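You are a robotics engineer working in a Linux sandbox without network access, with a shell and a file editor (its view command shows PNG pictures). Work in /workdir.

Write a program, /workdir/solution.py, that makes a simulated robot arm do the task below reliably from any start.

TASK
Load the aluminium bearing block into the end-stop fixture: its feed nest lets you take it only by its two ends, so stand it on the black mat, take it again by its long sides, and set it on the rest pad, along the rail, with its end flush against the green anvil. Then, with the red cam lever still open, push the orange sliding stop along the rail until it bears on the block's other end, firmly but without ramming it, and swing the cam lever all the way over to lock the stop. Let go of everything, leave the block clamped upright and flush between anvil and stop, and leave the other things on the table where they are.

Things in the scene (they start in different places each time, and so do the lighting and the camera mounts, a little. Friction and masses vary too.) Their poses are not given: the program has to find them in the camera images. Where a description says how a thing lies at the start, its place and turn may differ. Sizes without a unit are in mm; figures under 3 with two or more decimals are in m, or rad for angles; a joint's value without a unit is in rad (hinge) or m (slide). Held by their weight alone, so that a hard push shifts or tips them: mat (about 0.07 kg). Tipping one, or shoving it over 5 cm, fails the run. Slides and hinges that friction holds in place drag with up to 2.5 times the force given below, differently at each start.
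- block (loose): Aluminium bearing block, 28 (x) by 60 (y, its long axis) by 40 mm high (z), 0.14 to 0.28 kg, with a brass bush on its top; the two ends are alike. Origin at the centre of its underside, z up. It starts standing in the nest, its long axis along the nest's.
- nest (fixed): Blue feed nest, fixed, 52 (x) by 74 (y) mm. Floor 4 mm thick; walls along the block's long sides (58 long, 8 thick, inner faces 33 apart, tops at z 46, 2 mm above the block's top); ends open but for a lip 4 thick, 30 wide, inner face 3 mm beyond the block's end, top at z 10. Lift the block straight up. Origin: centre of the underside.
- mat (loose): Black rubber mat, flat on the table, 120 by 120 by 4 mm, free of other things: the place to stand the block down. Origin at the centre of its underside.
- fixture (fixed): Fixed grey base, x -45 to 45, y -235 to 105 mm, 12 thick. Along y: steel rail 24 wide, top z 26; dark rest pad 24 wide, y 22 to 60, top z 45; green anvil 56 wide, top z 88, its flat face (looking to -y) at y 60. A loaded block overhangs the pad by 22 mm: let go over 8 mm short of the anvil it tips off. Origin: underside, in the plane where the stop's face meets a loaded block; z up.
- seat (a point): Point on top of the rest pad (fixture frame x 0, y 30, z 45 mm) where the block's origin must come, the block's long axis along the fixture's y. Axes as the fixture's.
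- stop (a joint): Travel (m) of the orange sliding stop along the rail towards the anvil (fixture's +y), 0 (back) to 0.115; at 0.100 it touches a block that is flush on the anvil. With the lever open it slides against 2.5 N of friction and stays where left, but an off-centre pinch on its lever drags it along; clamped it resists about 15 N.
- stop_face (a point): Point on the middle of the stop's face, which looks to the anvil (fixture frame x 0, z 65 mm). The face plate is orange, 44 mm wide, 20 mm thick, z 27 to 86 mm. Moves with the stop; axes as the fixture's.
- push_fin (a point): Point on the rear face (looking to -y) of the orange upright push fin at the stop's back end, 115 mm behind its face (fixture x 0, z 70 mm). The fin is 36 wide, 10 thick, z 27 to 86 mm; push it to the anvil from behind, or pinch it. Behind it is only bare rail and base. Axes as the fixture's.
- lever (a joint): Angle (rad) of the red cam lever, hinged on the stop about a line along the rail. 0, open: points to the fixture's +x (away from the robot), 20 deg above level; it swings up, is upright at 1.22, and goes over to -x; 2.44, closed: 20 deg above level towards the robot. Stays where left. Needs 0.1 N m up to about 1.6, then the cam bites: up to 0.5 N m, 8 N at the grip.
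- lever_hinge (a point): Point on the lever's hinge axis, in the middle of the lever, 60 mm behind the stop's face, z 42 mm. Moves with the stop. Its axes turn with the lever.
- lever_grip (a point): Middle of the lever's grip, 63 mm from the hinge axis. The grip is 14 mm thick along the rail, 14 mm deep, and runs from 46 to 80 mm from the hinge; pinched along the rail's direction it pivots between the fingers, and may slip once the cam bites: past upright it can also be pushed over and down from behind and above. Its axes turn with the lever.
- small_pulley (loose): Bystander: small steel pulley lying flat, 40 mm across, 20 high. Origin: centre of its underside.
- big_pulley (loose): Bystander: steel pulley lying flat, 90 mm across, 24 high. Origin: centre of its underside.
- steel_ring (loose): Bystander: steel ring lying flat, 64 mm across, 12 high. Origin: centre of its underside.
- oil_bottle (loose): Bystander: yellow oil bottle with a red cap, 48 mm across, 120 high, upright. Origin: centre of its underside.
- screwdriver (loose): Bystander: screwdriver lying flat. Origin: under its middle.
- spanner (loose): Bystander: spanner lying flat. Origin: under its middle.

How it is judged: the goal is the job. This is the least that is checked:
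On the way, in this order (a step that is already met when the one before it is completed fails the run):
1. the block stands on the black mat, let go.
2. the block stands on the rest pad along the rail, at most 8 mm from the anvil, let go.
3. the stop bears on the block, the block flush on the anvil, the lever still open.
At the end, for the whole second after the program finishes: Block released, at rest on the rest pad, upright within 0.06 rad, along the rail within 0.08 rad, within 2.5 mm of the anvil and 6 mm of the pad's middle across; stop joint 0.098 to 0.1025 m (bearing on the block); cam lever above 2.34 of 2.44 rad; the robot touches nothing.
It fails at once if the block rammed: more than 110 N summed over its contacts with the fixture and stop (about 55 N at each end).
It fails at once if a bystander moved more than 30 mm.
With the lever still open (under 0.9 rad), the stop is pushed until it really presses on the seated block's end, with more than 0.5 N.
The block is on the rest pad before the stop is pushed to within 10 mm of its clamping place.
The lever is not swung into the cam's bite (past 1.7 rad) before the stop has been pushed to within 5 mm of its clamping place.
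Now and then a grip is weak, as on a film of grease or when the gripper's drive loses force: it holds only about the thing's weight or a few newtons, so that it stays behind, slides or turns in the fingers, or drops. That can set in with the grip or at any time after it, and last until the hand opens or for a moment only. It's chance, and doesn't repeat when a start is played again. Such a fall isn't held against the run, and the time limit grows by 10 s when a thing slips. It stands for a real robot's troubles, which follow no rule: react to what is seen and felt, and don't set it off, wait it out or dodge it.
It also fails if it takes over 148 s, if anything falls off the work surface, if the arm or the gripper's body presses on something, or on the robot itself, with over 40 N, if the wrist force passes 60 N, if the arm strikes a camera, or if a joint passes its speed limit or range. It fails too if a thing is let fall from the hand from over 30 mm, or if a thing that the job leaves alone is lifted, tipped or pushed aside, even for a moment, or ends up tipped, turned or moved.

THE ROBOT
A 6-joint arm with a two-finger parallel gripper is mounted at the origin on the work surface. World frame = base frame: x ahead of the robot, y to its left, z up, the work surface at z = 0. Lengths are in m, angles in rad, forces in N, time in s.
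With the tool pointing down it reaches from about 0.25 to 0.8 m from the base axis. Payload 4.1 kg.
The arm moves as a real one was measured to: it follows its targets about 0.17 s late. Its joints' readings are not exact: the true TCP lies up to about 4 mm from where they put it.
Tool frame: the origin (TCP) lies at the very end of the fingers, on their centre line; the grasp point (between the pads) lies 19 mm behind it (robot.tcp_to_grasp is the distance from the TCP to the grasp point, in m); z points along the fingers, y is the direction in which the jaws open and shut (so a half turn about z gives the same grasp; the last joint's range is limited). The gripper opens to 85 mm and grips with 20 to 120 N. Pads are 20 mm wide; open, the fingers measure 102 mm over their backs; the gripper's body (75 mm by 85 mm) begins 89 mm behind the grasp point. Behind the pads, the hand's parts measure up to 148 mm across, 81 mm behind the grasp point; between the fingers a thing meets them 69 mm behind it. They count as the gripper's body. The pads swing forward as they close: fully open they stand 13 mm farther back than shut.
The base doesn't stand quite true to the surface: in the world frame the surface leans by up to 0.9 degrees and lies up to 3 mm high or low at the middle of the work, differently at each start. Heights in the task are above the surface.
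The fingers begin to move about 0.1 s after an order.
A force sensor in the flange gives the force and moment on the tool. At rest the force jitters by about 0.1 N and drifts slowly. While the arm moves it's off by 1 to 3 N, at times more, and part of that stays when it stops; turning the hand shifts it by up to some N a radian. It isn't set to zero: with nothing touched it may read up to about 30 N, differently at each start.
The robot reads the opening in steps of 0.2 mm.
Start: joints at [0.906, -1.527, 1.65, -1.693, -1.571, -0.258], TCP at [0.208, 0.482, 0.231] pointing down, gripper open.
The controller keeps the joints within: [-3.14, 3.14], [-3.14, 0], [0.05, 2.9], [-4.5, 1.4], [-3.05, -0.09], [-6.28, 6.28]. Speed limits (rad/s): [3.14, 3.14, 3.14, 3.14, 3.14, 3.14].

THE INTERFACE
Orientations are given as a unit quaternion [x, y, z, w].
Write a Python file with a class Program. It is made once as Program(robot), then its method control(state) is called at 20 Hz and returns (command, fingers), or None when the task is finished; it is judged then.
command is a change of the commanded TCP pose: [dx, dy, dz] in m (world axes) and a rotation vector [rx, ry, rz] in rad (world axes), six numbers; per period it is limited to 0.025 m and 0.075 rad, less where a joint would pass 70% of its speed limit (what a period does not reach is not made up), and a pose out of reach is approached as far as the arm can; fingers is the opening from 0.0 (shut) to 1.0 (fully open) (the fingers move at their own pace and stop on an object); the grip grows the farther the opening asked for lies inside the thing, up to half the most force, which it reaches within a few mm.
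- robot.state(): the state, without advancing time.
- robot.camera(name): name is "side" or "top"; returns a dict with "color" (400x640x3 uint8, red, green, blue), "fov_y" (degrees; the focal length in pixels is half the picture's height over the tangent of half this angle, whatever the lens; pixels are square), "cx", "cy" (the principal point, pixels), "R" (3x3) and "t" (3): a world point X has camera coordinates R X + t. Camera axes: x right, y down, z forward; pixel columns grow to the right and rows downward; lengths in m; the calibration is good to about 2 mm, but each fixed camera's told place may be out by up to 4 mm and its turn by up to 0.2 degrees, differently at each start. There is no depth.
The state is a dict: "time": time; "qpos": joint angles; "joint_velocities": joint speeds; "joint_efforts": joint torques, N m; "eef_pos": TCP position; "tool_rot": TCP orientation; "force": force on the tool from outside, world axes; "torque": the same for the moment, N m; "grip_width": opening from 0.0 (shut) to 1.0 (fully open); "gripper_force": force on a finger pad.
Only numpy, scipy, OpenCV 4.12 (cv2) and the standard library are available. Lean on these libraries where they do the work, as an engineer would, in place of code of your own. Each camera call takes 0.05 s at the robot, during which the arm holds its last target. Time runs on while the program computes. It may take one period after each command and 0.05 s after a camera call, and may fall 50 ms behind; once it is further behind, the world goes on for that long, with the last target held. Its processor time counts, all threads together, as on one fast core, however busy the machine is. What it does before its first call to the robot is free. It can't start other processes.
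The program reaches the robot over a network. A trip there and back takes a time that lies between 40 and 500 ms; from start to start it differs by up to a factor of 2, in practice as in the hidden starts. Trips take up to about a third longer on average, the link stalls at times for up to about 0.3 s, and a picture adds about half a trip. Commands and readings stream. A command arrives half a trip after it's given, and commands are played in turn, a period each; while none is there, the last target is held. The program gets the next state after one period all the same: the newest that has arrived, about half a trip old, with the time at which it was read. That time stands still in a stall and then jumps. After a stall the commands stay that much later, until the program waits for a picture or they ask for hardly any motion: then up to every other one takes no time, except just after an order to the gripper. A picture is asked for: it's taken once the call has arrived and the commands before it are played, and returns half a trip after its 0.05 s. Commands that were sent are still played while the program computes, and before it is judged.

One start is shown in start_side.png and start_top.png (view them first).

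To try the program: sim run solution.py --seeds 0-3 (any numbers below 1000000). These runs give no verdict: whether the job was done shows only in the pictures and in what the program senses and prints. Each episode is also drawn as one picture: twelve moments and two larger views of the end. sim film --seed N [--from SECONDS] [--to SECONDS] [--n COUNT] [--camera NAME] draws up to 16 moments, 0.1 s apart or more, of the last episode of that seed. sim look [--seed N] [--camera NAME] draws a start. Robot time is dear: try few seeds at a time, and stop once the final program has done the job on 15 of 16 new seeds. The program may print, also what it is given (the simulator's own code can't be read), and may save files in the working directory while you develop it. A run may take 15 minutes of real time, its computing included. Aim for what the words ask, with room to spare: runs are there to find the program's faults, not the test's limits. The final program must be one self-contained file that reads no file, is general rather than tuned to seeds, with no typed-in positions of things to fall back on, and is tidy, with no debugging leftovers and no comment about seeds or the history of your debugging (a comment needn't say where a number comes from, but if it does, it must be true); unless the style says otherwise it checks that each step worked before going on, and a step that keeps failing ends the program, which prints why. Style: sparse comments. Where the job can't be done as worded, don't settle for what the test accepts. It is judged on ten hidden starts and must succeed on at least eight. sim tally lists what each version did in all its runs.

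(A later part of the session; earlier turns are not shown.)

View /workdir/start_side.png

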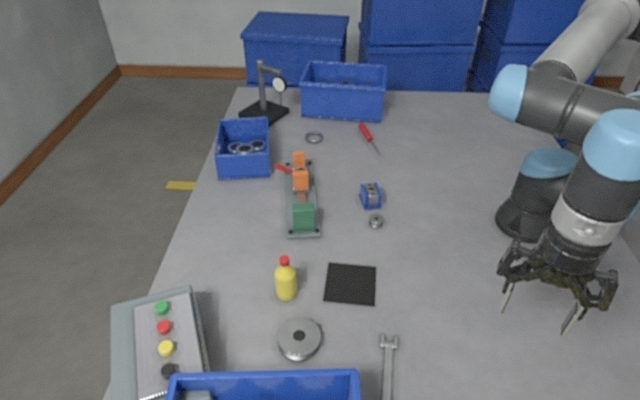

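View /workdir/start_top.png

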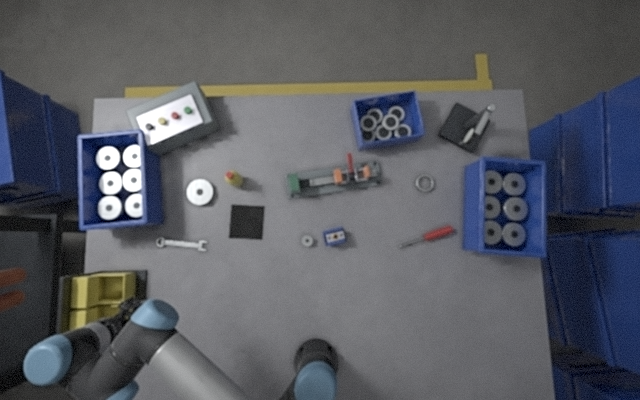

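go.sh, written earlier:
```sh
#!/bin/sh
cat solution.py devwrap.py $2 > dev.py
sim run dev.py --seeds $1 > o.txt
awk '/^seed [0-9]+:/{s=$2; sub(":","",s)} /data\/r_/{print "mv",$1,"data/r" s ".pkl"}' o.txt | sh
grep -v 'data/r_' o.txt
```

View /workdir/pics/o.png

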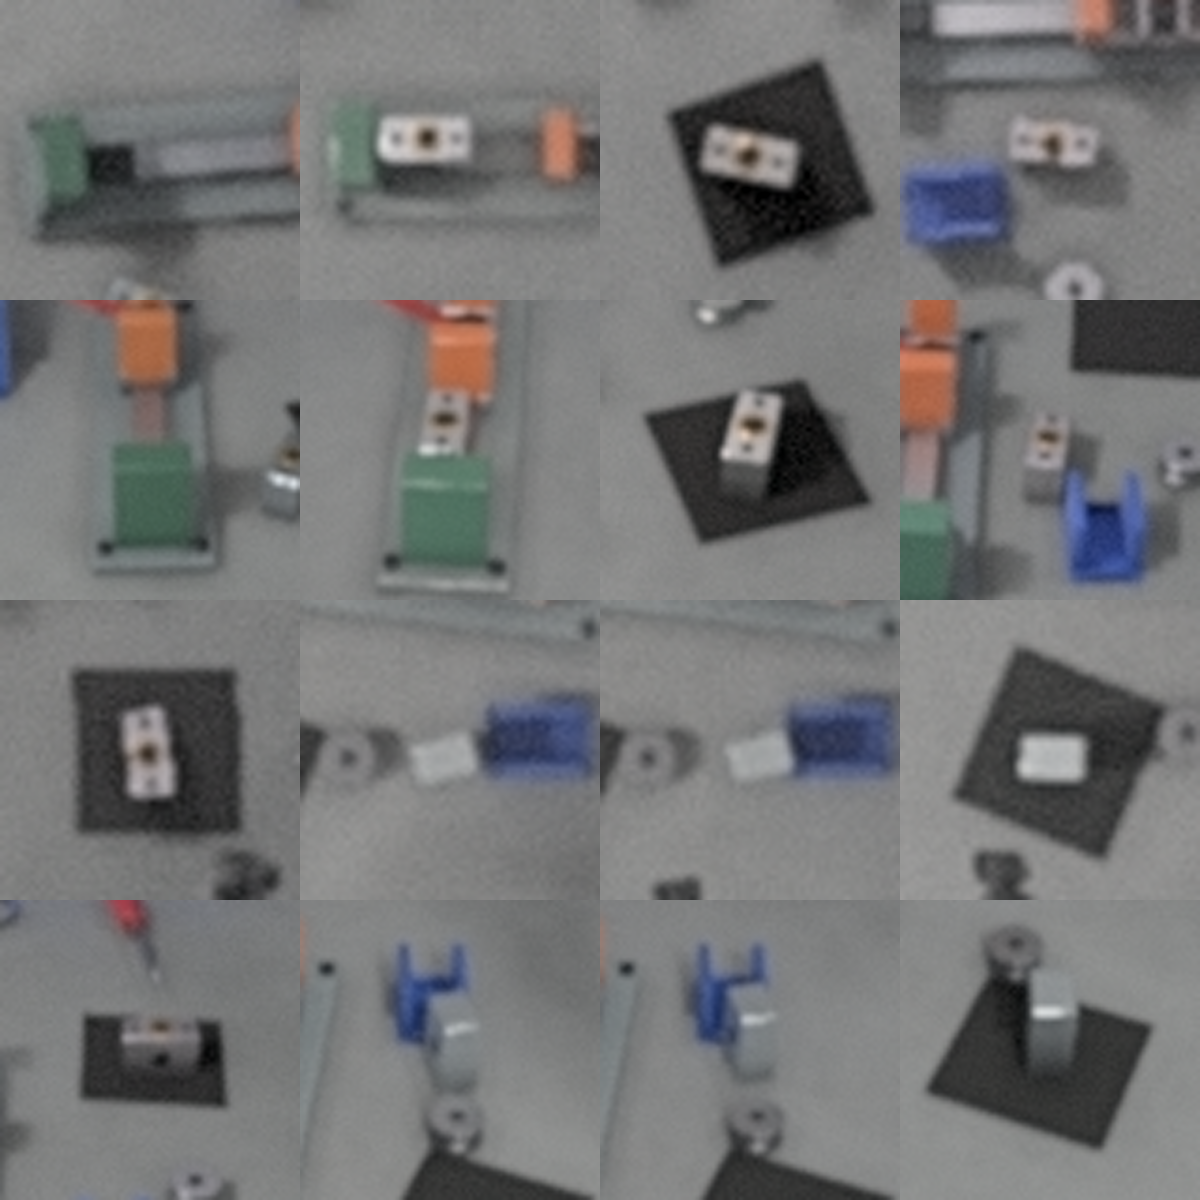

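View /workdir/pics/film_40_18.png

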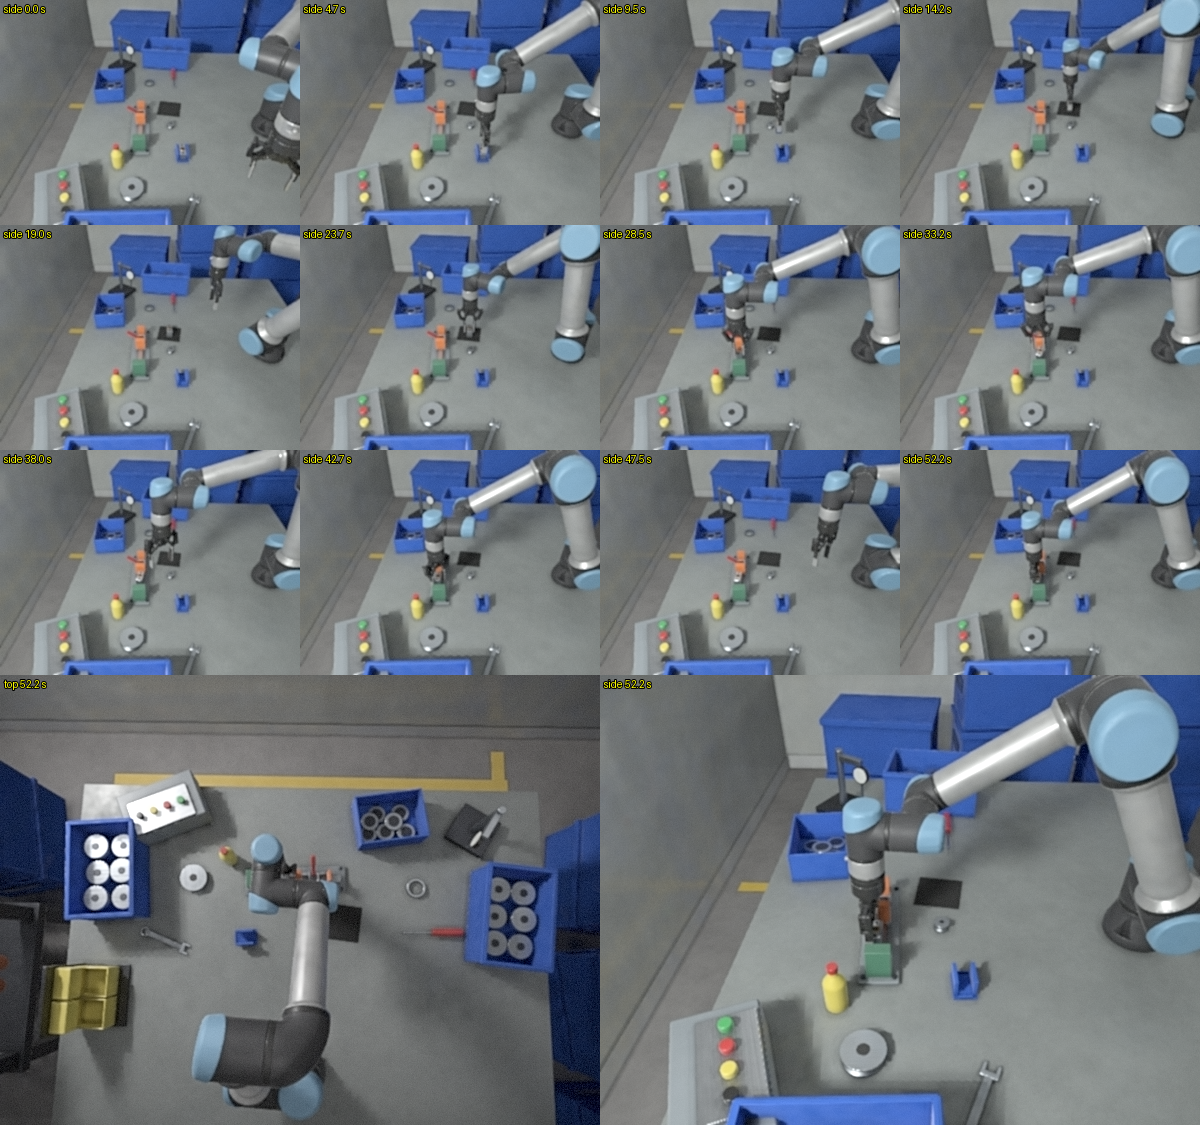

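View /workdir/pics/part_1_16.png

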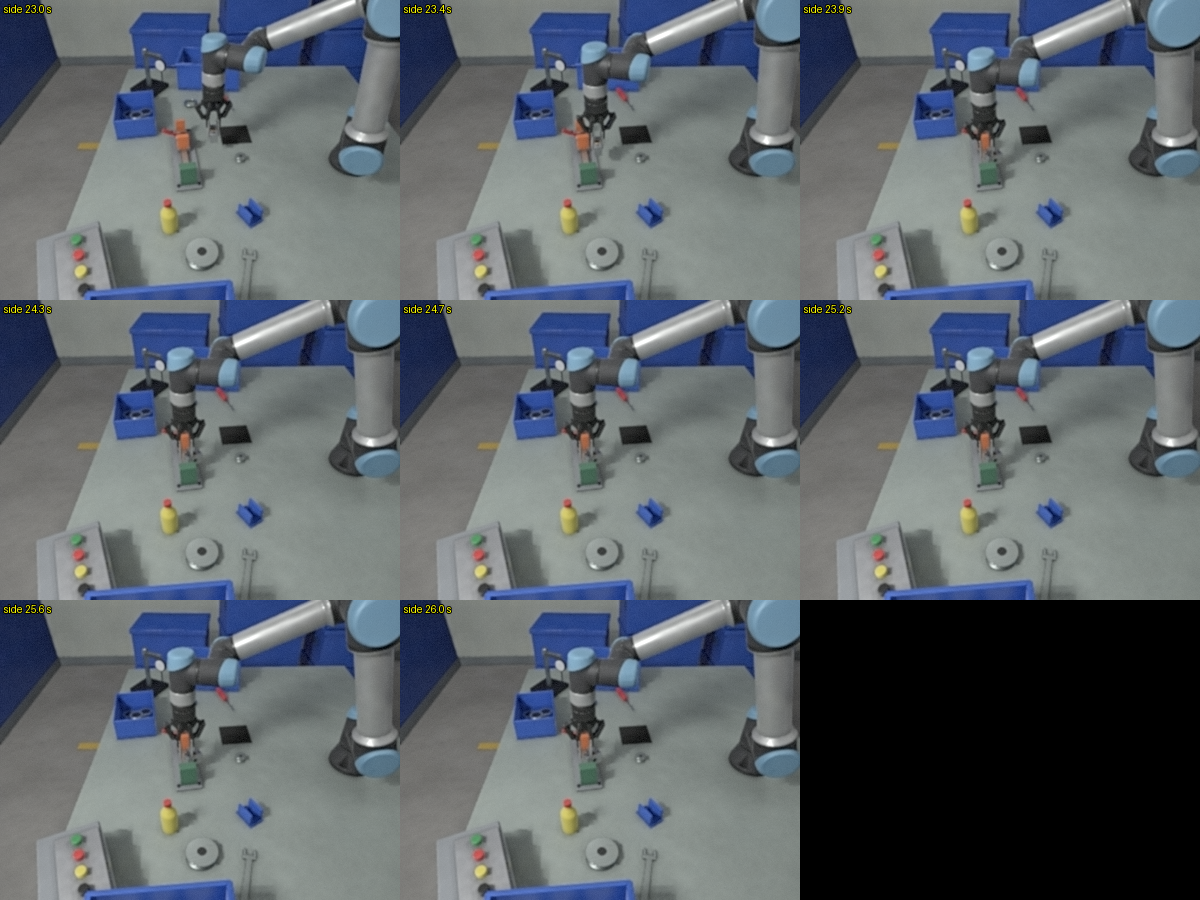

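```bash
cd /workdir; python3 - <<'E'
from ed import *
rep('''# ---------------------------------------------------------------- vision
''','''def resting_height(pose, boxes):
    """The height of the block's centre when it is lowered, turned as it is, onto the table or the upright boxes."""
    skin = BLOCK_SKIN @ pose.R.T
    ground = np.zeros(len(skin))
    for b in boxes:
        edges = (b.corners[[2, 4]] - b.corners[0])[:, :2]
        share = (skin + pose.p - b.corners[0])[:, :2] @ edges.T / np.sum(edges ** 2, axis=1)
        over = np.all((share > 0) & (share < 1), axis=1)
        ground[over] = np.maximum(ground[over], b.corners[1, 2])
    return np.max(ground - skin[:, 2])


# ---------------------------------------------------------------- vision
''')
rep('''MAT = [box''','''BLOCK_SKIN = np.mgrid[-1:1:5j, -1:1:11j, -1:1:7j].reshape(3, -1).T * (BLOCK_SIZE / 2 - (2 * MM, 2 * MM, 0))
MAT = [box''')
rep('''def spot_top_face(view, near, turns, reach):
    """Correlation and pose of the best match of the block's top, in one of the turns, within reach (mm) of a point."""
''','''def spot_top_face(view, near, turns, reach):
    """Correlation and pose of the best match of the block's top, in one of the turns, within reach (mm) of near."""
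''')
between("    def find_block(","    def standing_block(",'''    def find_block(self, likely, track):
        """Looks for the block in the likely poses, then along the track that it was carried."""
        self.in_doubt = False
        for guess in likely:
            block = upright(guess) and self.standing_block(guess)
            if block:
                return block
        return self.stray_block(track)

''')
between("    def bright_newcomer(","    def with_bush(",'''    def newcomers(self, track):
        """Points near the track where something bright and of the block's size has turned up, the plainest first."""
        now, before = (views[0].work_area(0.04).mean(2) for views in (self.views, self.first))
        ground = cv2.medianBlur(np.uint8(np.clip(now, 0, 2.5) * 100), 51) / 100
        gain = cv2.GaussianBlur(np.minimum(now - before, now - ground).clip(-0.02, 0.5), (0, 0), 5)
        places = work_point(np.moveaxis(np.indices(gain.shape), 0, -1))
        away, _ = KDTree(np.array(track)[:, :2]).query(places[::5, ::5])
        gain *= np.exp(-(cv2.resize(away, gain.shape[::-1]) / 0.17) ** 2) * (places[..., 0] > PARK_X + 0.05)
        peaks = (gain == cv2.dilate(gain, np.ones((35, 35)))) & (gain > 0.015)
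        return [at_height(p, 0.04) for p in places[peaks][np.argsort(-gain[peaks])[:3]]]

    def stray_block(self, track):
        """Finds a dropped block, on whichever face it lies."""
        spots = self.newcomers(track)
        turns = yawed(EYE, np.arange(0, np.pi, 0.2))
        score, face = max((spot_top_face(self.near(p)[0], p, turns, 35) for p in spots + [at_height(track[-1], 0.06)]),
                          key=lambda match: match[0])
        bush_up = score > 0.65
        if not bush_up and not spots:
            raise Failure("the block is not to be seen")
        spot = face.p if bush_up else spots[0]
        views, around = self.near(spot), self.boxes_around(spot)
        ground = [b for b in around if b.part != "lever"]
        self.in_doubt = clearance(spot[None], [b for b in ground if b.part != "mat"]) < 0.04
        region = placed([box("region", (-36, 36), (-36, 36), (-25, 25))], EYE, spot)
        shape = BLOCK if bush_up else BLANK

        def resting(R):
            """The pose at rest with the middle of its uppermost face on the line of sight to the spot."""
            k = 2 if bush_up else np.abs(R[2]).argmax()
            rim, ray, p = R[:, k] * np.sign(R[2, k]) * BLOCK_SIZE[k] / 2, spot - views[0].eye, spot
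            for _ in range(2):
                z = resting_height(Pose(R, p), ground)
                p = spot + ray * (z + rim[2] - spot[2]) / ray[2] - rim
            return Pose(R, p)

        def error(pose):
            boxes = around + placed(shape, *pose)
            return sum(np.sum(np.log1p(Match(v, boxes, region, 1).miss(boxes) ** 2 / 0.01)) for v in views)

        def refined(pose):
            def moved(p):
                return Pose(turn(UP * p[2]) @ pose.R, pose.p + at_height(p, 0))
            pose = moved(fit(views[:1], lambda p: around + placed(shape, *moved(p)), np.zeros(3),
                             [MM, MM, 0.03], ("block",), 1, 2))
            return Pose(pose.R, at_height(pose.p, resting_height(pose, ground)))

        if bush_up:
            block = refined(resting(face.R))
        else:
            rests = [[resting(R) for R in yawed(turn(axis * np.pi / 2), np.arange(0, np.pi, 0.3))] for axis in EYE]
            block = min((refined(min(poses, key=error)) for poses in rests), key=error)
        if self.in_doubt:
            level = [block.R[:, k] for k in range(3) if abs(block.R[2, k]) < 0.5]
            tilts = [resting(turn(axis * a) @ block.R) for axis in level for a in (-0.6, -0.4, -0.2, 0.2, 0.4, 0.6)]
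            tilted = refined(min((pose for pose in tilts if pose.p[2] < block.p[2] + 2 * MM), key=error, default=block))
            block = min(block, tilted, key=error)
        return block if bush_up else self.with_bush(block)

''')
rep("        self.debug2 = first, second\n","")
rep("from scipy.spatial.transform","from scipy.spatial import KDTree\nfrom scipy.spatial.transform")
rep("        self.marks = []\n","        self.marks = []\n        self.in_doubt = False  # whether the block was last found fallen against the nest or the fixture\n")
rep("block = scene.find_block(goal, block, in_nest)","block = scene.find_block([goal, block, in_nest], [block.p] + self.arm.track)")
rep("block = scene.find_block(block)","block = scene.find_block([block], [block.p])")
rep('''        self.empty_readings = 0

''','''        self.empty_readings = 0
        self.track = []  # where the hand has been during the last grip

''')
rep('''        yield
        empty''','''        yield
        if self.holding:
            self.track.append(self.state["eef_pos"])
        empty''')
rep("        self.holding = size\n","        self.holding, self.track = size, []\n")
rep('''        yield from arm.move(tcp, speed=0.2)
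        zero = yield from arm.settle()
        yield from arm.grip(size, FIRM_GRIP)
''','''        if self.scene.in_doubt:
            yield from arm.move(tcp + UP * (half_height(block.R) + 6 * MM), speed=0.2)
            if (yield from arm.probe(tcp, (yield from arm.settle()), 6, 2.2 * MM, 0.006)):
                tcp = arm.state["eef_pos"] + UP * 2 * MM
        yield from arm.move(tcp, speed=0.2)
        zero = yield from arm.settle()
        yield from arm.grip(size, FIRM_GRIP)
''')
rep('''            flat = np.allclose(R, block.R, atol=0.01)
            if flat and bush_side_known and self.hand_room(block, pivot, lean) > (5 if self.on_mat(block) else 15) * MM:
                axis, back, R = pivot, lean, turn(np.cross(rising, UP) * np.pi / 2) @ R
            R = turn(-UP * heading(R[:, pivot])) @ R  # shows the side camera the top or the underside
''','''            room = self.hand_room(block, pivot, lean) > (5 if self.on_mat(block) else 15) * MM
            if bush_side_known and room and wrist_is_free(block.p, lean) and not self.scene.in_doubt:
                axis, back, R = pivot, lean, turn(np.cross(rising, UP) * np.pi / 2) @ R
            R = turn(-UP * heading(R[:, pivot])) @ R  # shows the side camera the top or the underside
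            next_lean = R @ block.R.T @ back if back[2] < 0.9 else R[:, 2]
            if next_lean[1] * self.scene.mat.p[1] > 0:
                R = turn(UP * np.pi) @ R
''')
rep('''class Program:''','''def wrist_is_free(tcp, back):
    """Whether a leaning hand keeps its wrist off the arm's base and the bins at the table's ends."""
    x, y, _ = tcp + 0.28 * back
    return x > 0.31 and abs(y) < 0.4


class Program:''')
rep('''        R = min((goal.R @ turn(UP * a) @ held.R.T for a in (0, np.pi)),
                key=lambda R: Rotation.from_matrix(R @ arm.R.T).magnitude())
''','''        R = goal.R @ held.R.T
        if upright(goal) and R[2, 2] < -0.85:
            R = min(R, turn(UP * np.pi) @ R, key=arm.turning_cost)
''')
between("    def handier(","    def move(",'''    def turning_cost(self, R):
        """Less for an orientation that is nearer and winds the wrist up less."""
        spin = Rotation.from_matrix(R @ self.R.T).as_rotvec()
        return np.linalg.norm(spin) + 0.35 * abs(self.state["qpos"][5] - spin[2])

    def handier(self, R):
        return min(R, R * (-1, -1, 1), key=self.turning_cost)

''')
rep('''        yield from arm.move(at_height(arm.p, height), speed=0.12, acceleration=1)
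''','''        yield from arm.move(at_height(arm.p, height), speed=0.12, acceleration=1)
        if min(-arm.R[2, 2], -R[2, 2]) < 0.85:
            yield from arm.move(arm.p + UP * 0.01, tool_frame(arm.R[:, 1]))
''')
rep('''            yield from arm.move(at_height(p, height), R, speed=0.25, acceleration=1)
        return tcp''','''            yield from arm.move(at_height(p, arm.p[2]), tool_frame(R[:, 1]), speed=0.25, acceleration=1)
        yield from arm.move(arm.p, R)
        return tcp''')
rep('''        short = Pose(goal.R, goal.p - along * 7 * MM)
        tcp = yield from self.carry(held, short)
        zero = yield from arm.settle()
        seen = self.scene.held_block(View(self.robot.camera("side")), short.p + arm.p - tcp)
''','''        entry = goal.p - along * 10 * MM
        tcp = yield from self.carry(held, Pose(goal.R, entry))
        yield from arm.move(arm.p + along * 6 * MM, speed=0.03)
        zero = yield from arm.settle()
        seen = self.scene.held_block(View(self.robot.camera("side")), entry + arm.p - tcp)
''')
rep("arm.p + along * 17 * MM","arm.p + along * 14 * MM")
rep("home - along * 8 * MM, speed","home - along * 9 * MM, speed")
rep("excess < -8 * MM","excess < -9 * MM")
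save()
d=open('devwrap.py').read()
d=d.replace("class Program(_P):","""_pics=_P.pictures
def _pictures(s):
    r=_pics(s); s.dump(); return r
_P.pictures=_pictures
class Program(_P):
    def dump(s):
        if not hasattr(s,'fn'): s.fn='/workdir/data/r_%d.pkl'%_tm.time_ns(); print(s.fn)
        if DUMP_OFTEN or s.over: _pk.dump(dict(log=s.log,shots=s.robot.shots,tracks=_TR),open(s.fn,'wb'))
    over=False""")
d=d[:d.index("                f='/workdir")]+"                s.over=True; s.dump()\n"
d+='''DUMP_OFTEN=False
_TR=[]
_fb=Scene.find_block
def _find(s,likely,track):
    _TR.append(([tuple(l) for l in likely],list(track))); _CUR.dump(); return _fb(s,likely,track)
Scene.find_block=_find
'''
open('devwrap.py','w').write(d)
E
cat > t10.py <<'E'
from t7 import *
import time
for s,k,tr in ((14,2,[[.42,-.138,0],[.5,-.08,0],[.59,-.06,0]]),(15,2,[[.437,-.2,0],[.5,-.02,0],[.52,.06,0]]),(15,3,[[.43,-.2,0]]),(17,1,[[.43,-.09,0],[.43,-.03,0]]),(17,2,[[.43,-.03,0]]),(17,3,[[.41,.13,0]]),(12,1,[[.44,.15,0]]),(19,2,[[.57,.09,0]])):
    d,P,H=load(s); S=Scene(P[0]); S.views=P[k]; t=time.process_time(); b=S.stray_block(np.array(tr)); print(s,k,b.p*1e3,b.R[2],'%.2f'%heading(b.R[:,0]),S.in_doubt,'%.1fs'%(time.process_time()-t),[('%.2f'%spot_top_face(S.near(p)[0],p,yawed(EYE,np.arange(0,np.pi,.2)),35)[0]) for p in S.newcomers(np.array(tr))])
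E
OMP_NUM_THREADS=1 python3 t10.py
```

```text
14 2 [487.65 -62.59  20.  ] [0. 0. 1.] 2.85 False 0.1s ['0.88']
15 2 [507.05 -19.61  20.  ] [0. 0. 1.] -0.08 False 0.2s ['0.83', '0.48']
15 3 [ 433.37 -195.81   24.  ] [0. 0. 1.] 1.69 False 0.1s ['0.85']
17 1 [426.38 -26.91  28.  ] [0. 1. 0.] 0.27 False 0.4s ['0.49', '0.44']
17 2 [427.92 -39.3   28.  ] [0. 1. 0.] 0.28 True 0.5s ['0.41', '0.37']
17 3 [406.78 132.96  32.  ] [-0.  1. -0.] -0.02 False 0.4s ['0.32', '0.45', '0.36']
12 1 [441.21 167.55  24.  ] [0. 0. 1.] 2.95 False 0.1s ['0.84']
19 2 [578.78  90.22  66.99] [ 0.2  -0.    0.98] -0.00 True 0.2s ['0.85']
```

```bash
cd /workdir; python3 - <<'E'
from ed import *
rep("(BLOCK_SIZE / 2 - (2 * MM, 2 * MM, 0))","BLOCK_SIZE / 2")
rep('''        share = (skin + pose.p - b.corners[0])[:, :2] @ edges.T / np.sum(edges ** 2, axis=1)
        over = np.all((share > 0) & (share < 1), axis=1)
''','''        sizes = np.linalg.norm(edges, axis=1)
        local = (skin + pose.p - b.corners.mean(0))[:, :2] @ edges.T / sizes
        over = np.all(np.abs(local) < sizes / 2 - 2 * MM, axis=1)
''')
rep("pose.p[2] < block.p[2] + 2 * MM","pose.p[2] < block.p[2] - MM")
save()
E
cat > drop.py <<'E'

DUMP_OFTEN=True
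_carry=_P.carry; _ctl=Program.control
def carry(s,held,goal):
    arm=s.arm
    if not hasattr(s,'rng'): s.rng=np.random.default_rng(int(abs(s.scene.first[0].t[0])*1e7)); s.n=0; s.drops=0
    s.n+=1
    topad=goal.p[2]>.06
    if s.drops<NDROP and arm.state['time']<55 and (topad or s.rng.random()<.4 and s.n==1):
        s.drops+=1
        s.trig=('x',s.rng.uniform(-70,0)) if topad and s.rng.random()<.75 else ('t',arm.state['time']+s.rng.uniform(1,3.2 if not topad else 4))
        print('DROP',s.trig)
    return (yield from _carry(s,held,goal))
def control(s,st):
    out=_ctl(s,st)
    if out is None: return None
    t=getattr(s,'trig',None)
    if t and (st['time']>t[1] if t[0]=='t' else within(s.scene.fixture,s.arm.p)[0]>t[1]-3): s.trig=None; s.dt=6; s.sz=s.arm.holding or 0
    if getattr(s,'dt',0)>0: s.dt-=1; return out[0],max(out[1],(s.sz+.0008)/.085)
    return out
_P.carry=carry; Program.control=control; NDROP=1
E
./go.sh 20-27 drop.py | grep -v "read_\|probe\|drawn"
```

```text
seed 20: ran (75.75 s, 1.54 s of it while the program computed)
  peaks (forces smoothed over 0.04 s; joint_speed as a share of its limit): {'wrist_N': 20.45, 'joint_speed': 0.49}
  printed:
      7.0 grip 57.5 46.7
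     15.2 find_block [ 414.5 -207.5   24. ] fix [-235.  -367.9   24. ] yaw 0.024 up [0. 0. 1.]
     15.2 calibrate [-0.3  4.4 -0. ]
     21.6 grip 25.5 45.5
    DROP ('x', -28.882101081175016)
    setback at 26 s: the grip was lost
     28.5 stray_block STRAY
     28.5 find_block [540.7 164.5  20. ] fix [-85.2  -4.7  20. ] yaw -0.052 up [0. 0. 1.]
    setback at 34 s: the fingers got no firm hold
     36.0 find_block [541.1 164.8  20. ] fix [-84.8  -4.4  20. ] yaw -0.052 up [0. 0. 1.]
    setback at 41 s: the fingers got no firm hold
     43.6 find_block [541.6 164.8  20. ] fix [-84.3  -4.5  20. ] yaw -0.047 up [0. 0. 1.]
    setback at 49 s: the fingers got no firm hold
     50.9 find_block [542.1 164.8  20. ] fix [-83.8  -4.5  20. ] yaw -0.042 up [0. 0. 1.]
    setback at 56 s: the fingers got no firm hold
     58.2 find_block [542.5 164.8  20. ] fix [-83.4  -4.6  20. ] yaw -0.035 up [0. 0. 1.]
    setback at 63 s: the fingers got no firm hold
     65.6 find_block [542.9 164.7  20. ] fix [-83.   -4.7  20. ] yaw -0.035 up [0. 0. 1.]
    setback at 71 s: the fingers got no firm hold
     73.0 find_block [543.2 164.5  20. ] fix [-82.7  -4.9  20. ] yaw -0.025 up [0. 0. 1.]
    stopped: the block could not be set on the rest pad
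seed 21: ran (79.29 s, 1.47 s of it while the program computed)
  peaks (forces smoothed over 0.04 s; joint_speed as a share of its limit): {'wrist_N': 37.86, 'joint_speed': 0.51}
  printed:
      6.7 grip 57.5 48.8
     16.9 find_block [ 473.3 -263.1   24. ] fix [-127.5 -304.6   24. ] yaw 0.028 up [0. 0. 1.]
     16.9 calibrate [-0.4 -3.1 -0. ]
     23.7 grip 25.5 48.2
    DROP ('x', -38.97849837253182)
    setback at 28 s: the grip was lost
     30.0 stray_block STRAY
     30.0 find_block [533.7  45.3  20. ] fix [-104.6    8.9   20. ] yaw -0.147 up [0. 0. 1.]
    setback at 36 s: the fingers got no firm hold
     37.8 find_block [533.3  46.   20. ] fix [-105.1    9.5   20. ] yaw -0.135 up [0. 0. 1.]
    setback at 43 s: the fingers got no firm hold
     45.6 find_block [532.7  46.1  20. ] fix [-105.7    9.5   20. ] yaw -0.129 up [0. 0. 1.]
    setback at 51 s: the fingers got no firm hold
     53.2 find_block [532.   46.1  20. ] fix [-106.4    9.5   20. ] yaw -0.113 up [0. 0. 1.]
    setback at 59 s: the fingers got no firm hold
     60.9 find_block [531.5  46.2  20. ] fix [-106.9    9.5   20. ] yaw -0.107 up [0. 0. 1.]
    setback at 66 s: the fingers got no firm hold
     68.6 find_block [531.   46.4  20. ] fix [-107.4    9.7   20. ] yaw -0.099 up [0. 0. 1.]
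    setback at 74 s: the fingers got no firm hold
     76.3 find_block [530.4  46.4  20. ] fix [-108.1    9.6   20. ] yaw -0.104 up [0. 0. 1.]
    stopped: the block could not be set on the rest pad
seed 22: ran (75.8 s, 1.64 s of it while the program computed)
  peaks (forces smoothed over 0.04 s; joint_speed as a share of its limit): {'wrist_N': 14.25, 'joint_speed': 0.5}
  printed:
      6.9 grip 57.5 45.3
     16.0 find_block [ 429.3 -171.7   24. ] fix [-184.8 -223.7   24. ] yaw 0.022 up [0. 0. 1.]
     16.0 calibrate [-0.1  1.8  0. ]
     22.6 grip 25.5 44.2
    DROP ('x', -59.324457882139605)
    setback at 26 s: the grip was lost
     28.2 stray_block STRAY
     28.2 find_block [488.5  89.2  20. ] fix [-107.5   32.4   20. ] yaw -0.491 up [0. 0. 1.]
    setback at 34 s: the fingers got no firm hold
     35.7 find_block [488.   88.7  20. ] fix [-108.1   31.9   20. ] yaw -0.493 up [0. 0. 1.]
    setback at 41 s: the fingers got no firm hold
     43.0 find_block [487.4  88.   20. ] fix [-108.7   31.3   20. ] yaw -0.483 up [0. 0. 1.]
    setback at 49 s: the fingers got no firm hold
     50.6 find_block [486.6  87.7  20. ] fix [-109.5   31.1   20. ] yaw -0.491 up [0. 0. 1.]
    setback at 56 s: the fingers got no firm hold
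     58.0 find_block [486.   87.2  20. ] fix [-110.1   30.6   20. ] yaw -0.486 up [0. 0. 1.]
    setback at 63 s: the fingers got no firm hold
     65.4 find_block [485.4  86.6  20. ] fix [-110.8   30.    20. ] yaw -0.472 up [0. 0. 1.]
    setback at 71 s: the fingers got no firm hold
     72.9 find_block [484.7  86.3  20. ] fix [-111.5   29.8   20. ] yaw -0.478 up [0. 0. 1.]
    stopped: the block could not be set on the rest pad
seed 23: ran (81.58 s, 1.32 s of it while the program computed)
  peaks (forces smoothed over 0.04 s; joint_speed as a share of its limit): {'wrist_N': 32.96, 'joint_speed': 0.51}
  printed:
      7.3 grip 57.5 46.2
    DROP ('t', 9.752158591175784)
    setback at 11 s: the grip was lost
     12.5 stray_block STRAY
     12.5 find_block [406.   60.4  20. ] fix [-146.6  -49.7   20. ] yaw -0.261 up [0. 0. 1.]
     18.8 grip 57.5 48.5
     27.7 find_block [ 471.1 -294.9   24. ] fix [-117.4 -409.8   24. ] yaw 0.019 up [0. 0. 1.]
     27.7 calibrate [-0.2  2.4  0. ]
     34.8 grip 25.7 49.1
     40.1 held_block [ 0.8 23.7 90. ]
     40.1 calibrate [-1.1  2.3  0. ]
     50.3 find_block [544.5 154.6  65. ] fix [ 0.6 30.1 65. ] yaw 0.001 up [0. 0. 1.]
     50.3 calibrate [-1.7  2.2  0. ]
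     61.5 push_stop [  0.  -61.7  42. ]
     64.8 grip 13.3 12.4
     78.5 find_block [544.8 154.6  65. ] fix [ 0.9 30.1 65. ] yaw 0.000 up [0. 0. 1.]
    done: the block is clamped
seed 24: ran (77.01 s, 1.87 s of it while the program computed)
  peaks (forces smoothed over 0.04 s; joint_speed as a share of its limit): {'wrist_N': 52.91, 'joint_speed': 0.67}
  printed:
      7.7 grip 57.5 43.9
    DROP ('t', 9.28527512750185)
    setback at 10 s: the grip was lost
     12.0 stray_block STRAY
     12.0 find_block [378.9 -40.9  20. ] fix [-264.9 -139.7   20. ] yaw -0.791 up [0. 0. 1.]
     18.5 grip 57.5 42.0
     26.1 find_block [482.9 126.4  24. ] fix [-160.3   27.2   24. ] yaw -0.011 up [0. 0. 1.]
     26.1 calibrate [ 0.  -6.4 -0. ]
    setback at 33 s: the fingers got no firm hold
     34.8 find_block [481.1 126.5  24. ] fix [-162.    27.3   24. ] yaw -0.080 up [0. 0. 1.]
    setback at 41 s: the fingers got no firm hold
     42.5 find_block [479.8 126.5  24. ] fix [-163.3   27.3   24. ] yaw -0.057 up [0. 0. 1.]
    setback at 48 s: the fingers got no firm hold
     50.2 find_block [478.4 126.3  24. ] fix [-164.8   27.1   24. ] yaw -0.062 up [0. 0. 1.]
    setback at 56 s: the fingers got no firm hold
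     58.3 find_block [477.2 126.5  24. ] fix [-166.    27.3   24. ] yaw -0.075 up [0. 0. 1.]
    setback at 64 s: the fingers got no firm hold
     66.0 find_block [475.9 126.2  24. ] fix [-167.2   27.1   24. ] yaw -0.077 up [0. 0. 1.]
    setback at 72 s: the fingers got no firm hold
     73.8 find_block [474.7 126.   24. ] fix [-168.5   26.8   24. ] yaw -0.118 up [0. 0. 1.]
    stopped: the block could not be set on the rest pad
seed 25: stopped at 42.98 s: the force at the wrist passed 60 N (42.98 s, 0.87 s of it while the program computed)
  peaks (forces smoothed over 0.04 s; joint_speed as a share of its limit): {'wrist_N': 63.94, 'joint_speed': 0.44}
  printed:
      8.0 grip 57.5 49.9
     18.4 find_block [371.2 230.6  24. ] fix [-166.7   58.7   24. ] yaw 0.021 up [0. 0. 1.]
     18.4 calibrate [0.  0.2 0. ]
     25.3 grip 25.5 45.3
    DROP ('x', -6.112266742991679)
     28.4 held_block None
     38.3 stray_block STRAY
     38.3 find_block [510.8 134.4  39.4] fix [-15.4 -17.7  39.4] yaw 0.000 up [ 0.6 -0.   0.8]
seed 26: stopped at 38.68 s: the force at the wrist passed 60 N (38.68 s, 0.75 s of it while the program computed)
  peaks (forces smoothed over 0.04 s; joint_speed as a share of its limit): {'wrist_N': 60.57, 'joint_speed': 0.5}
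  printed:
      7.2 grip 57.5 44.5
     16.3 find_block [ 417.9 -164.8   24. ] fix [-141.7 -122.7   24. ] yaw -0.015 up [0. 0. 1.]
     16.3 calibrate [ 0.1 -1.2  0. ]
     23.6 grip 25.5 43.4
    DROP ('x', -2.3327832392226924)
    setback at 27 s: the grip was lost
     29.1 stray_block STRAY
     29.1 find_block [558.8 -41.9  44.9] fix [ 12.9 -17.4  44.9] yaw -0.009 up [0.6 0.  0.8]
seed 27: ran (82.43 s, 1.65 s of it while the program computed)
  peaks (forces smoothed over 0.04 s; joint_speed as a share of its limit): {'wrist_N': 23.15, 'joint_speed': 0.44}
  printed:
      7.9 grip 57.5 47.7
     17.2 find_block [360.8 271.6  24. ] fix [-281.7  214.4   24. ] yaw 0.019 up [0. 0. 1.]
     17.2 calibrate [0.1 1.8 0. ]
     24.4 grip 25.5 46.3
    DROP ('x', -19.699788250991098)
    setback at 28 s: the grip was lost
     30.6 stray_block STRAY
     30.6 find_block [492.6  48.1  20. ] fix [-137.6   -1.4   20. ] yaw -0.784 up [0. 0. 1.]
    setback at 37 s: the fingers got no firm hold
     39.0 find_block [492.   47.2  20. ] fix [-138.2   -2.3   20. ] yaw -0.773 up [0. 0. 1.]
    setback at 45 s: the fingers got no firm hold
     47.0 find_block [491.   46.7  20. ] fix [-139.1   -2.9   20. ] yaw -0.773 up [0. 0. 1.]
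    setback at 53 s: the fingers got no firm hold
     54.8 find_block [490.2  45.6  20. ] fix [-139.9   -4.    20. ] yaw -0.766 up [0. 0. 1.]
    setback at 61 s: the fingers got no firm hold
     62.8 find_block [489.2  44.8  20. ] fix [-140.9   -4.8   20. ] yaw -0.762 up [0. 0. 1.]
    setback at 69 s: the fingers got no firm hold
     71.1 find_block [488.2  43.9  20. ] fix [-141.8   -5.8   20. ] yaw -0.765 up [0. 0. 1.]
    setback at 77 s: the fingers got no firm hold
     79.1 find_block [487.2  43.1  20. ] fix [-142.7   -6.7   20. ] yaw -0.755 up [0. 0. 1.]
    stopped: the block could not be set on the rest pad
8 run
```

```bash
cd /workdir; python3 lg.py data/r20.pkl 31 35 4; python3 lg.py data/r24.pkl 23.5 26 4; python3 lg.py data/r24.pkl 31 34 4; python3 lg.py data/r25.pkl 27 33 8; sim film --seed 25 --from 40.5 --to 43 --n 4;sim film --seed 26 --from 33 --to 38.7 --n 6; cat > t9.py <<'E'
from t7 import *
rows=[]
for s,k in ((25,2),(26,2)):
    d,P,H=load(s); S=Scene(P[0]); q=point(S.fixture,0,0,40)
    rows.append(np.hstack([crop(P[k][0],q,30,450),crop(P[k][1],q,40,450)]))
cv2.imwrite('pics/o.png',np.vstack(rows)[...,::-1])
E
python3 t9.py; grep -B1 -A3 "stray_block" o.txt | grep probe
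```

View /workdir/pics/o.png

```text
31.10 [540.4 168.9 112.6] [-29.8   4.3  41.5] [0.0 0.0 0.0] [0.0 0.0 0.0] cmd 56.0 w 56.1 F 0.0
31.27 [540.4 168.9  73.8] [-5.1  0.7 75.8] [-0.0  0.7  0.9] [0.0 0.8 0.1] cmd 56.0 w 56.1 F 0.0
31.49 [540.4 168.9  38.1] [-0.2  0.1 95.3] [-1.3  0.5  1.6] [0.2 1.7 0.0] cmd 56.0 w 56.1 F 0.0
31.68 [540.4 168.9  18.4] [ 0.4  0.0 84.6] [-1.1  1.1  1.7] [0.3 1.8 0.0] cmd 56.0 w 56.1 F 0.0
31.90 [540.4 168.9  17.4] [ 0.4  0.0 44.7] [-1.0  0.5  0.7] [ 0.3  2.0 -0.0] cmd 56.0 w 56.1 F 0.0
32.08 [540.4 168.9  17.4] [ 0.1 -0.0 16.1] [-0.8  1.2 -0.9] [0.2 1.9 0.0] cmd 56.0 w 56.1 F 0.0
32.28 [540.4 168.9  17.4] [-0.1 -0.0  2.2] [-0.5  0.9  0.6] [0.2 1.8 0.1] cmd 56.0 w 56.1 F 0.0
32.48 [540.4 168.9  17.4] [-0.0 -0.0  0.2] [-1.1  0.7  0.9] [ 0.2  1.8 -0.0] cmd 56.0 w 56.1 F 0.0
32.69 [540.4 168.9  17.4] [ 0.0 -0.0  0.0] [-0.7  0.7  0.7] [0.2 1.8 0.1] cmd 53.0 w 56.1 F 0.0
32.88 [540.4 168.9  17.4] [ 0.0 -0.0  0.0] [-0.7  0.6  0.6] [ 0.3  1.8 -0.0] cmd 47.0 w 56.1 F 0.0
33.10 [540.4 168.9  17.4] [-0.0  0.0  0.0] [-0.9  0.8  0.8] [ 0.3  1.8 -0.1] cmd 41.0 w 54.9 F 0.0
33.28 [540.4 168.9  17.4] [ 0.0 -0.0  0.0] [-0.7  0.8  0.8] [0.1 1.7 0.0] cmd 35.0 w 49.5 F 0.0
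33.48 [540.4 168.9  17.4] [ 0.0 -0.0  0.0] [-0.7  0.6  0.7] [0.2 1.7 0.1] cmd 29.0 w 44.0 F 0.0
33.69 [540.4 168.9  17.4] [0.3 0.0 0.3] [-2.6 -0.0  9.7] [0.0 7.7 0.1] cmd 24.6 w 37.6 F 31.4
33.90 [540.4 168.9  17.4] [0.5 0.0 0.7] [-2.3 -0.1 10.8] [-0.3  7.6  0.1] cmd 26.1 w 35.6 F 59.9
34.09 [540.4 168.9  17.4] [0.5 0.0 0.7] [-2.2  0.1 10.8] [-0.2  7.5  0.2] cmd 43.6 w 35.6 F 59.9
34.11 [540.4 168.9  17.4] [0.5 0.0 0.7] [-2.3  0.1 10.9] [-0.3  7.6  0.2] cmd 49.6 w 35.6 F 59.9
34.50 [540.4 168.9  25.8] [ 0.5  0.0 -7.7] [-2.3  0.1 10.7] [-0.1  7.6  0.2] cmd 49.6 w 35.6 F 59.9
34.66 [540.4 168.9  76.1] [  0.5   0.0 -58.0] [-0.4  0.5  7.0] [0.8 1.4 0.1] cmd 49.6 w 36.2 F 51.6
34.89 [540.4 168.9 132.1] [   0.0   -0.0 -114.7] [-0.9  0.3  0.6] [0.2 1.8 0.1] cmd 49.6 w 49.7 F 0.0
23.52 [477.9 120.0  21.8] [-0.2  0.0  3.1] [0.0 0.0 0.0] [0.0 0.0 0.0] cmd 59.5 w 59.5 F 4.3
23.69 [477.9 120.0  20.8] [-0.2  0.0  4.0] [0.1 0.1 0.5] [-0.1  0.1 -0.0] cmd 59.5 w 59.5 F 4.3
23.93 [477.9 120.0  19.6] [-0.2  0.0  4.0] [-0.0  0.1  0.1] [-0.1  0.0  0.0] cmd 59.5 w 59.5 F 4.3
24.12 [477.9 120.0  18.7] [-0.1  0.0  3.6] [-4.3 -0.4  9.6] [-0.5 12.3  0.7] cmd 61.0 w 59.5 F 4.9
24.27 [477.9 120.0  18.7] [0.2 0.0 2.9] [-2.7 -0.1 10.8] [-0.1  7.8  0.9] cmd 78.5 w 59.5 F 5.1
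24.52 [477.9 120.0  18.7] [0.5 0.0 1.9] [-1.2  0.0 11.6] [0.4 3.6 0.9] cmd 85.0 w 59.5 F 5.3
24.73 [477.9 120.0  27.1] [ 0.3  0.0 -7.7] [-0.1 -0.1  2.4] [-0.2  0.3  0.0] cmd 85.0 w 60.9 F 0.0
24.93 [477.9 120.0  76.8] [  0.0  -0.0 -58.1] [ 0.1 -0.3  2.5] [-0.1  0.1  0.1] cmd 85.0 w 75.6 F 0.0
25.12 [477.9 120.0 132.2] [  -0.0    0.0 -113.6] [ 0.1 -0.1  2.4] [-0.1  0.0  0.1] cmd 85.0 w 85.0 F 0.0
25.33 [475.5 120.0 150.3] [   2.1   -0.0 -127.0] [ 0.1 -0.3  0.0] [-0.0  0.4 -0.1] cmd 85.0 w 85.0 F 0.0
25.53 [429.7 120.0 157.0] [ 48.6  -0.0 -97.7] [-0.4 -1.3  1.5] [-0.1  0.2 -0.1] cmd 85.0 w 85.0 F 0.0
25.73 [354.5 120.0 167.8] [124.4  -0.0 -56.8] [0.3 0.0 3.0] [-0.2  0.2 -0.1] cmd 85.0 w 85.0 F 0.0
25.93 [289.2 120.0 177.2] [187.6  -0.1 -32.6] [1.0 0.2 2.7] [-0.1 -1.0  0.0] cmd 85.0 w 85.0 F 0.0
31.20 [482.9 120.1  21.4] [-0.0 -0.0  0.2] [0.0 0.0 0.0] [0.0 0.0 0.0] cmd 56.0 w 56.1 F 0.0
31.39 [482.9 120.1  21.4] [-0.0  0.0  0.0] [ 0.1 -0.2 -0.1] [-0.1 -0.0  0.0] cmd 53.0 w 56.1 F 0.0
31.60 [482.9 120.1  21.4] [0.0 0.0 0.0] [-0.2 -0.4 -0.1] [ 0.0 -0.0 -0.0] cmd 47.0 w 56.1 F 0.0
31.80 [482.9 120.1  21.4] [-0.0  0.0 -0.0] [-0.2 -0.2  0.0] [ 0.0 -0.0 -0.0] cmd 41.0 w 56.1 F 0.0
32.00 [482.9 120.1  21.4] [-0.0  0.0 -0.0] [ 0.1 -0.2  0.1] [0.1 0.1 0.2] cmd 35.0 w 53.1 F 0.0
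32.20 [482.9 120.1  21.4] [-0.0  0.0 -0.0] [-0.1 -0.2 -0.1] [ 0.1  0.1 -0.0] cmd 29.0 w 47.0 F 0.0
32.40 [482.9 120.1  21.4] [ 0.2 -0.0  0.1] [ 1.8 -0.7  0.6] [ 0.1 -5.2 -0.0] cmd 24.6 w 41.0 F 0.9
32.60 [482.9 120.1  21.4] [ 0.5 -0.0  0.8] [-6.6 -1.4 18.3] [-1.7 20.3  0.0] cmd 24.6 w 36.2 F 54.8
32.76 [482.9 120.1  21.4] [ 0.5 -0.0  0.9] [-6.5 -1.0 18.5] [-1.5 20.1  0.0] cmd 26.1 w 36.0 F 58.4
33.00 [482.9 120.1  21.4] [ 0.5 -0.0  0.9] [-6.4 -0.9 18.5] [-1.5 20.1  0.0] cmd 43.6 w 36.0 F 58.4
33.17 [482.9 120.1  21.4] [ 0.5 -0.0  0.9] [-6.4 -1.4 18.6] [-1.6 20.2 -0.1] cmd 50.0 w 36.0 F 58.4
33.38 [482.9 120.1  29.6] [ 0.5 -0.0 -7.3] [-6.4 -1.0 18.6] [-1.6 20.2 -0.0] cmd 50.0 w 36.0 F 58.4
33.58 [482.9 120.1  78.3] [  0.4  -0.0 -56.1] [ 1.0 -0.3 -1.9] [ 0.5 -2.8 -0.1] cmd 50.0 w 37.6 F 34.8
33.80 [482.9 120.1 132.6] [   0.0    0.0 -111.2] [ 0.1 -0.5 -0.4] [ 0.1  0.0 -0.0] cmd 50.0 w 50.1 F 0.0
34.00 [480.8 120.1 150.3] [   1.9   -0.0 -124.4] [-0.3 -0.9 -1.7] [ 0.1  0.0 -0.1] cmd 50.0 w 50.1 F 0.0
27.35 [531.6 172.9  87.4] [-64.5  21.9   0.2] [0.0 0.0 0.0] [0.0 0.0 0.0] cmd 24.6 w 25.5 F 44.5
27.75 [532.0 175.9  87.4] [-5.2 -4.3 -0.0] [-0.3  0.1  1.5] [ 0.3 -0.1  0.0] cmd 24.6 w 28.8 F 0.0
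28.17 [532.0 175.9  87.4] [-0.1 -0.7  0.0] [-0.6 -1.8  2.1] [-6.6  2.4  0.2] cmd 24.6 w 25.3 F 31.6
29.18 [532.0 175.9  83.5] [-0.0 -0.3  3.9] [-1.3 -2.5  2.2] [-8.7  3.3  0.2] cmd 27.5 w 25.3 F 31.5
29.58 [532.0 175.9  72.4] [-0.0 -0.2 14.8] [-0.8 -1.5  1.5] [-3.6  1.9  0.1] cmd 27.5 w 27.5 F 8.7
29.99 [532.0 175.9  72.4] [0.1 0.1 3.0] [0.5 0.6 2.1] [ 1.2  0.3 -0.0] cmd 27.5 w 27.5 F 4.5
30.40 [532.0 175.9  72.4] [ 0.5 -0.2  0.7] [-1.1 -1.8 10.7] [-7.3  5.1  0.1] cmd 27.5 w 27.5 F 5.2
30.80 [532.0 175.9  72.4] [ 0.5 -0.2  0.7] [-1.3 -2.1 11.1] [-7.3  5.5  0.2] cmd 27.5 w 27.5 F 5.2
31.17 [532.0 175.9  78.4] [ 0.5 -0.2 -5.3] [-1.1 -2.0 10.8] [-7.4  5.4  0.1] cmd 24.6 w 27.5 F 5.2
31.58 [532.0 175.9  78.4] [-0.1 -0.0 -3.4] [0.4 0.2 0.1] [0.6 0.6 0.1] cmd 24.6 w 27.5 F 4.3
31.98 [532.0 176.2  78.4] [-0.1 -0.4 -0.2] [-0.1 -0.1 -0.7] [0.7 0.4 0.0] cmd 24.6 w 25.3 F 31.8
32.38 [532.4 178.9  78.4] [-0.5 -3.0 -0.1] [-0.1 -0.2 -0.7] [ 0.6  0.4 -0.0] cmd 24.6 w 25.3 F 31.8
32.77 [532.6 180.3  78.4] [-0.5 -3.0 -0.1] [ 0.3 -0.3 -0.3] [0.6 0.5 0.0] cmd 24.6 w 25.3 F 31.8
picture: /workdir/pics/part_2_25.png
picture: /workdir/pics/part_3_26.png
     25.7 probe (True, array([ 469.5, -292.6,   21. ]))
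     24.1 probe (True, array([477.7, 120.1,  22.3]))
     36.4 probe (True, array([559.5, -44.2,  72.8]))
```

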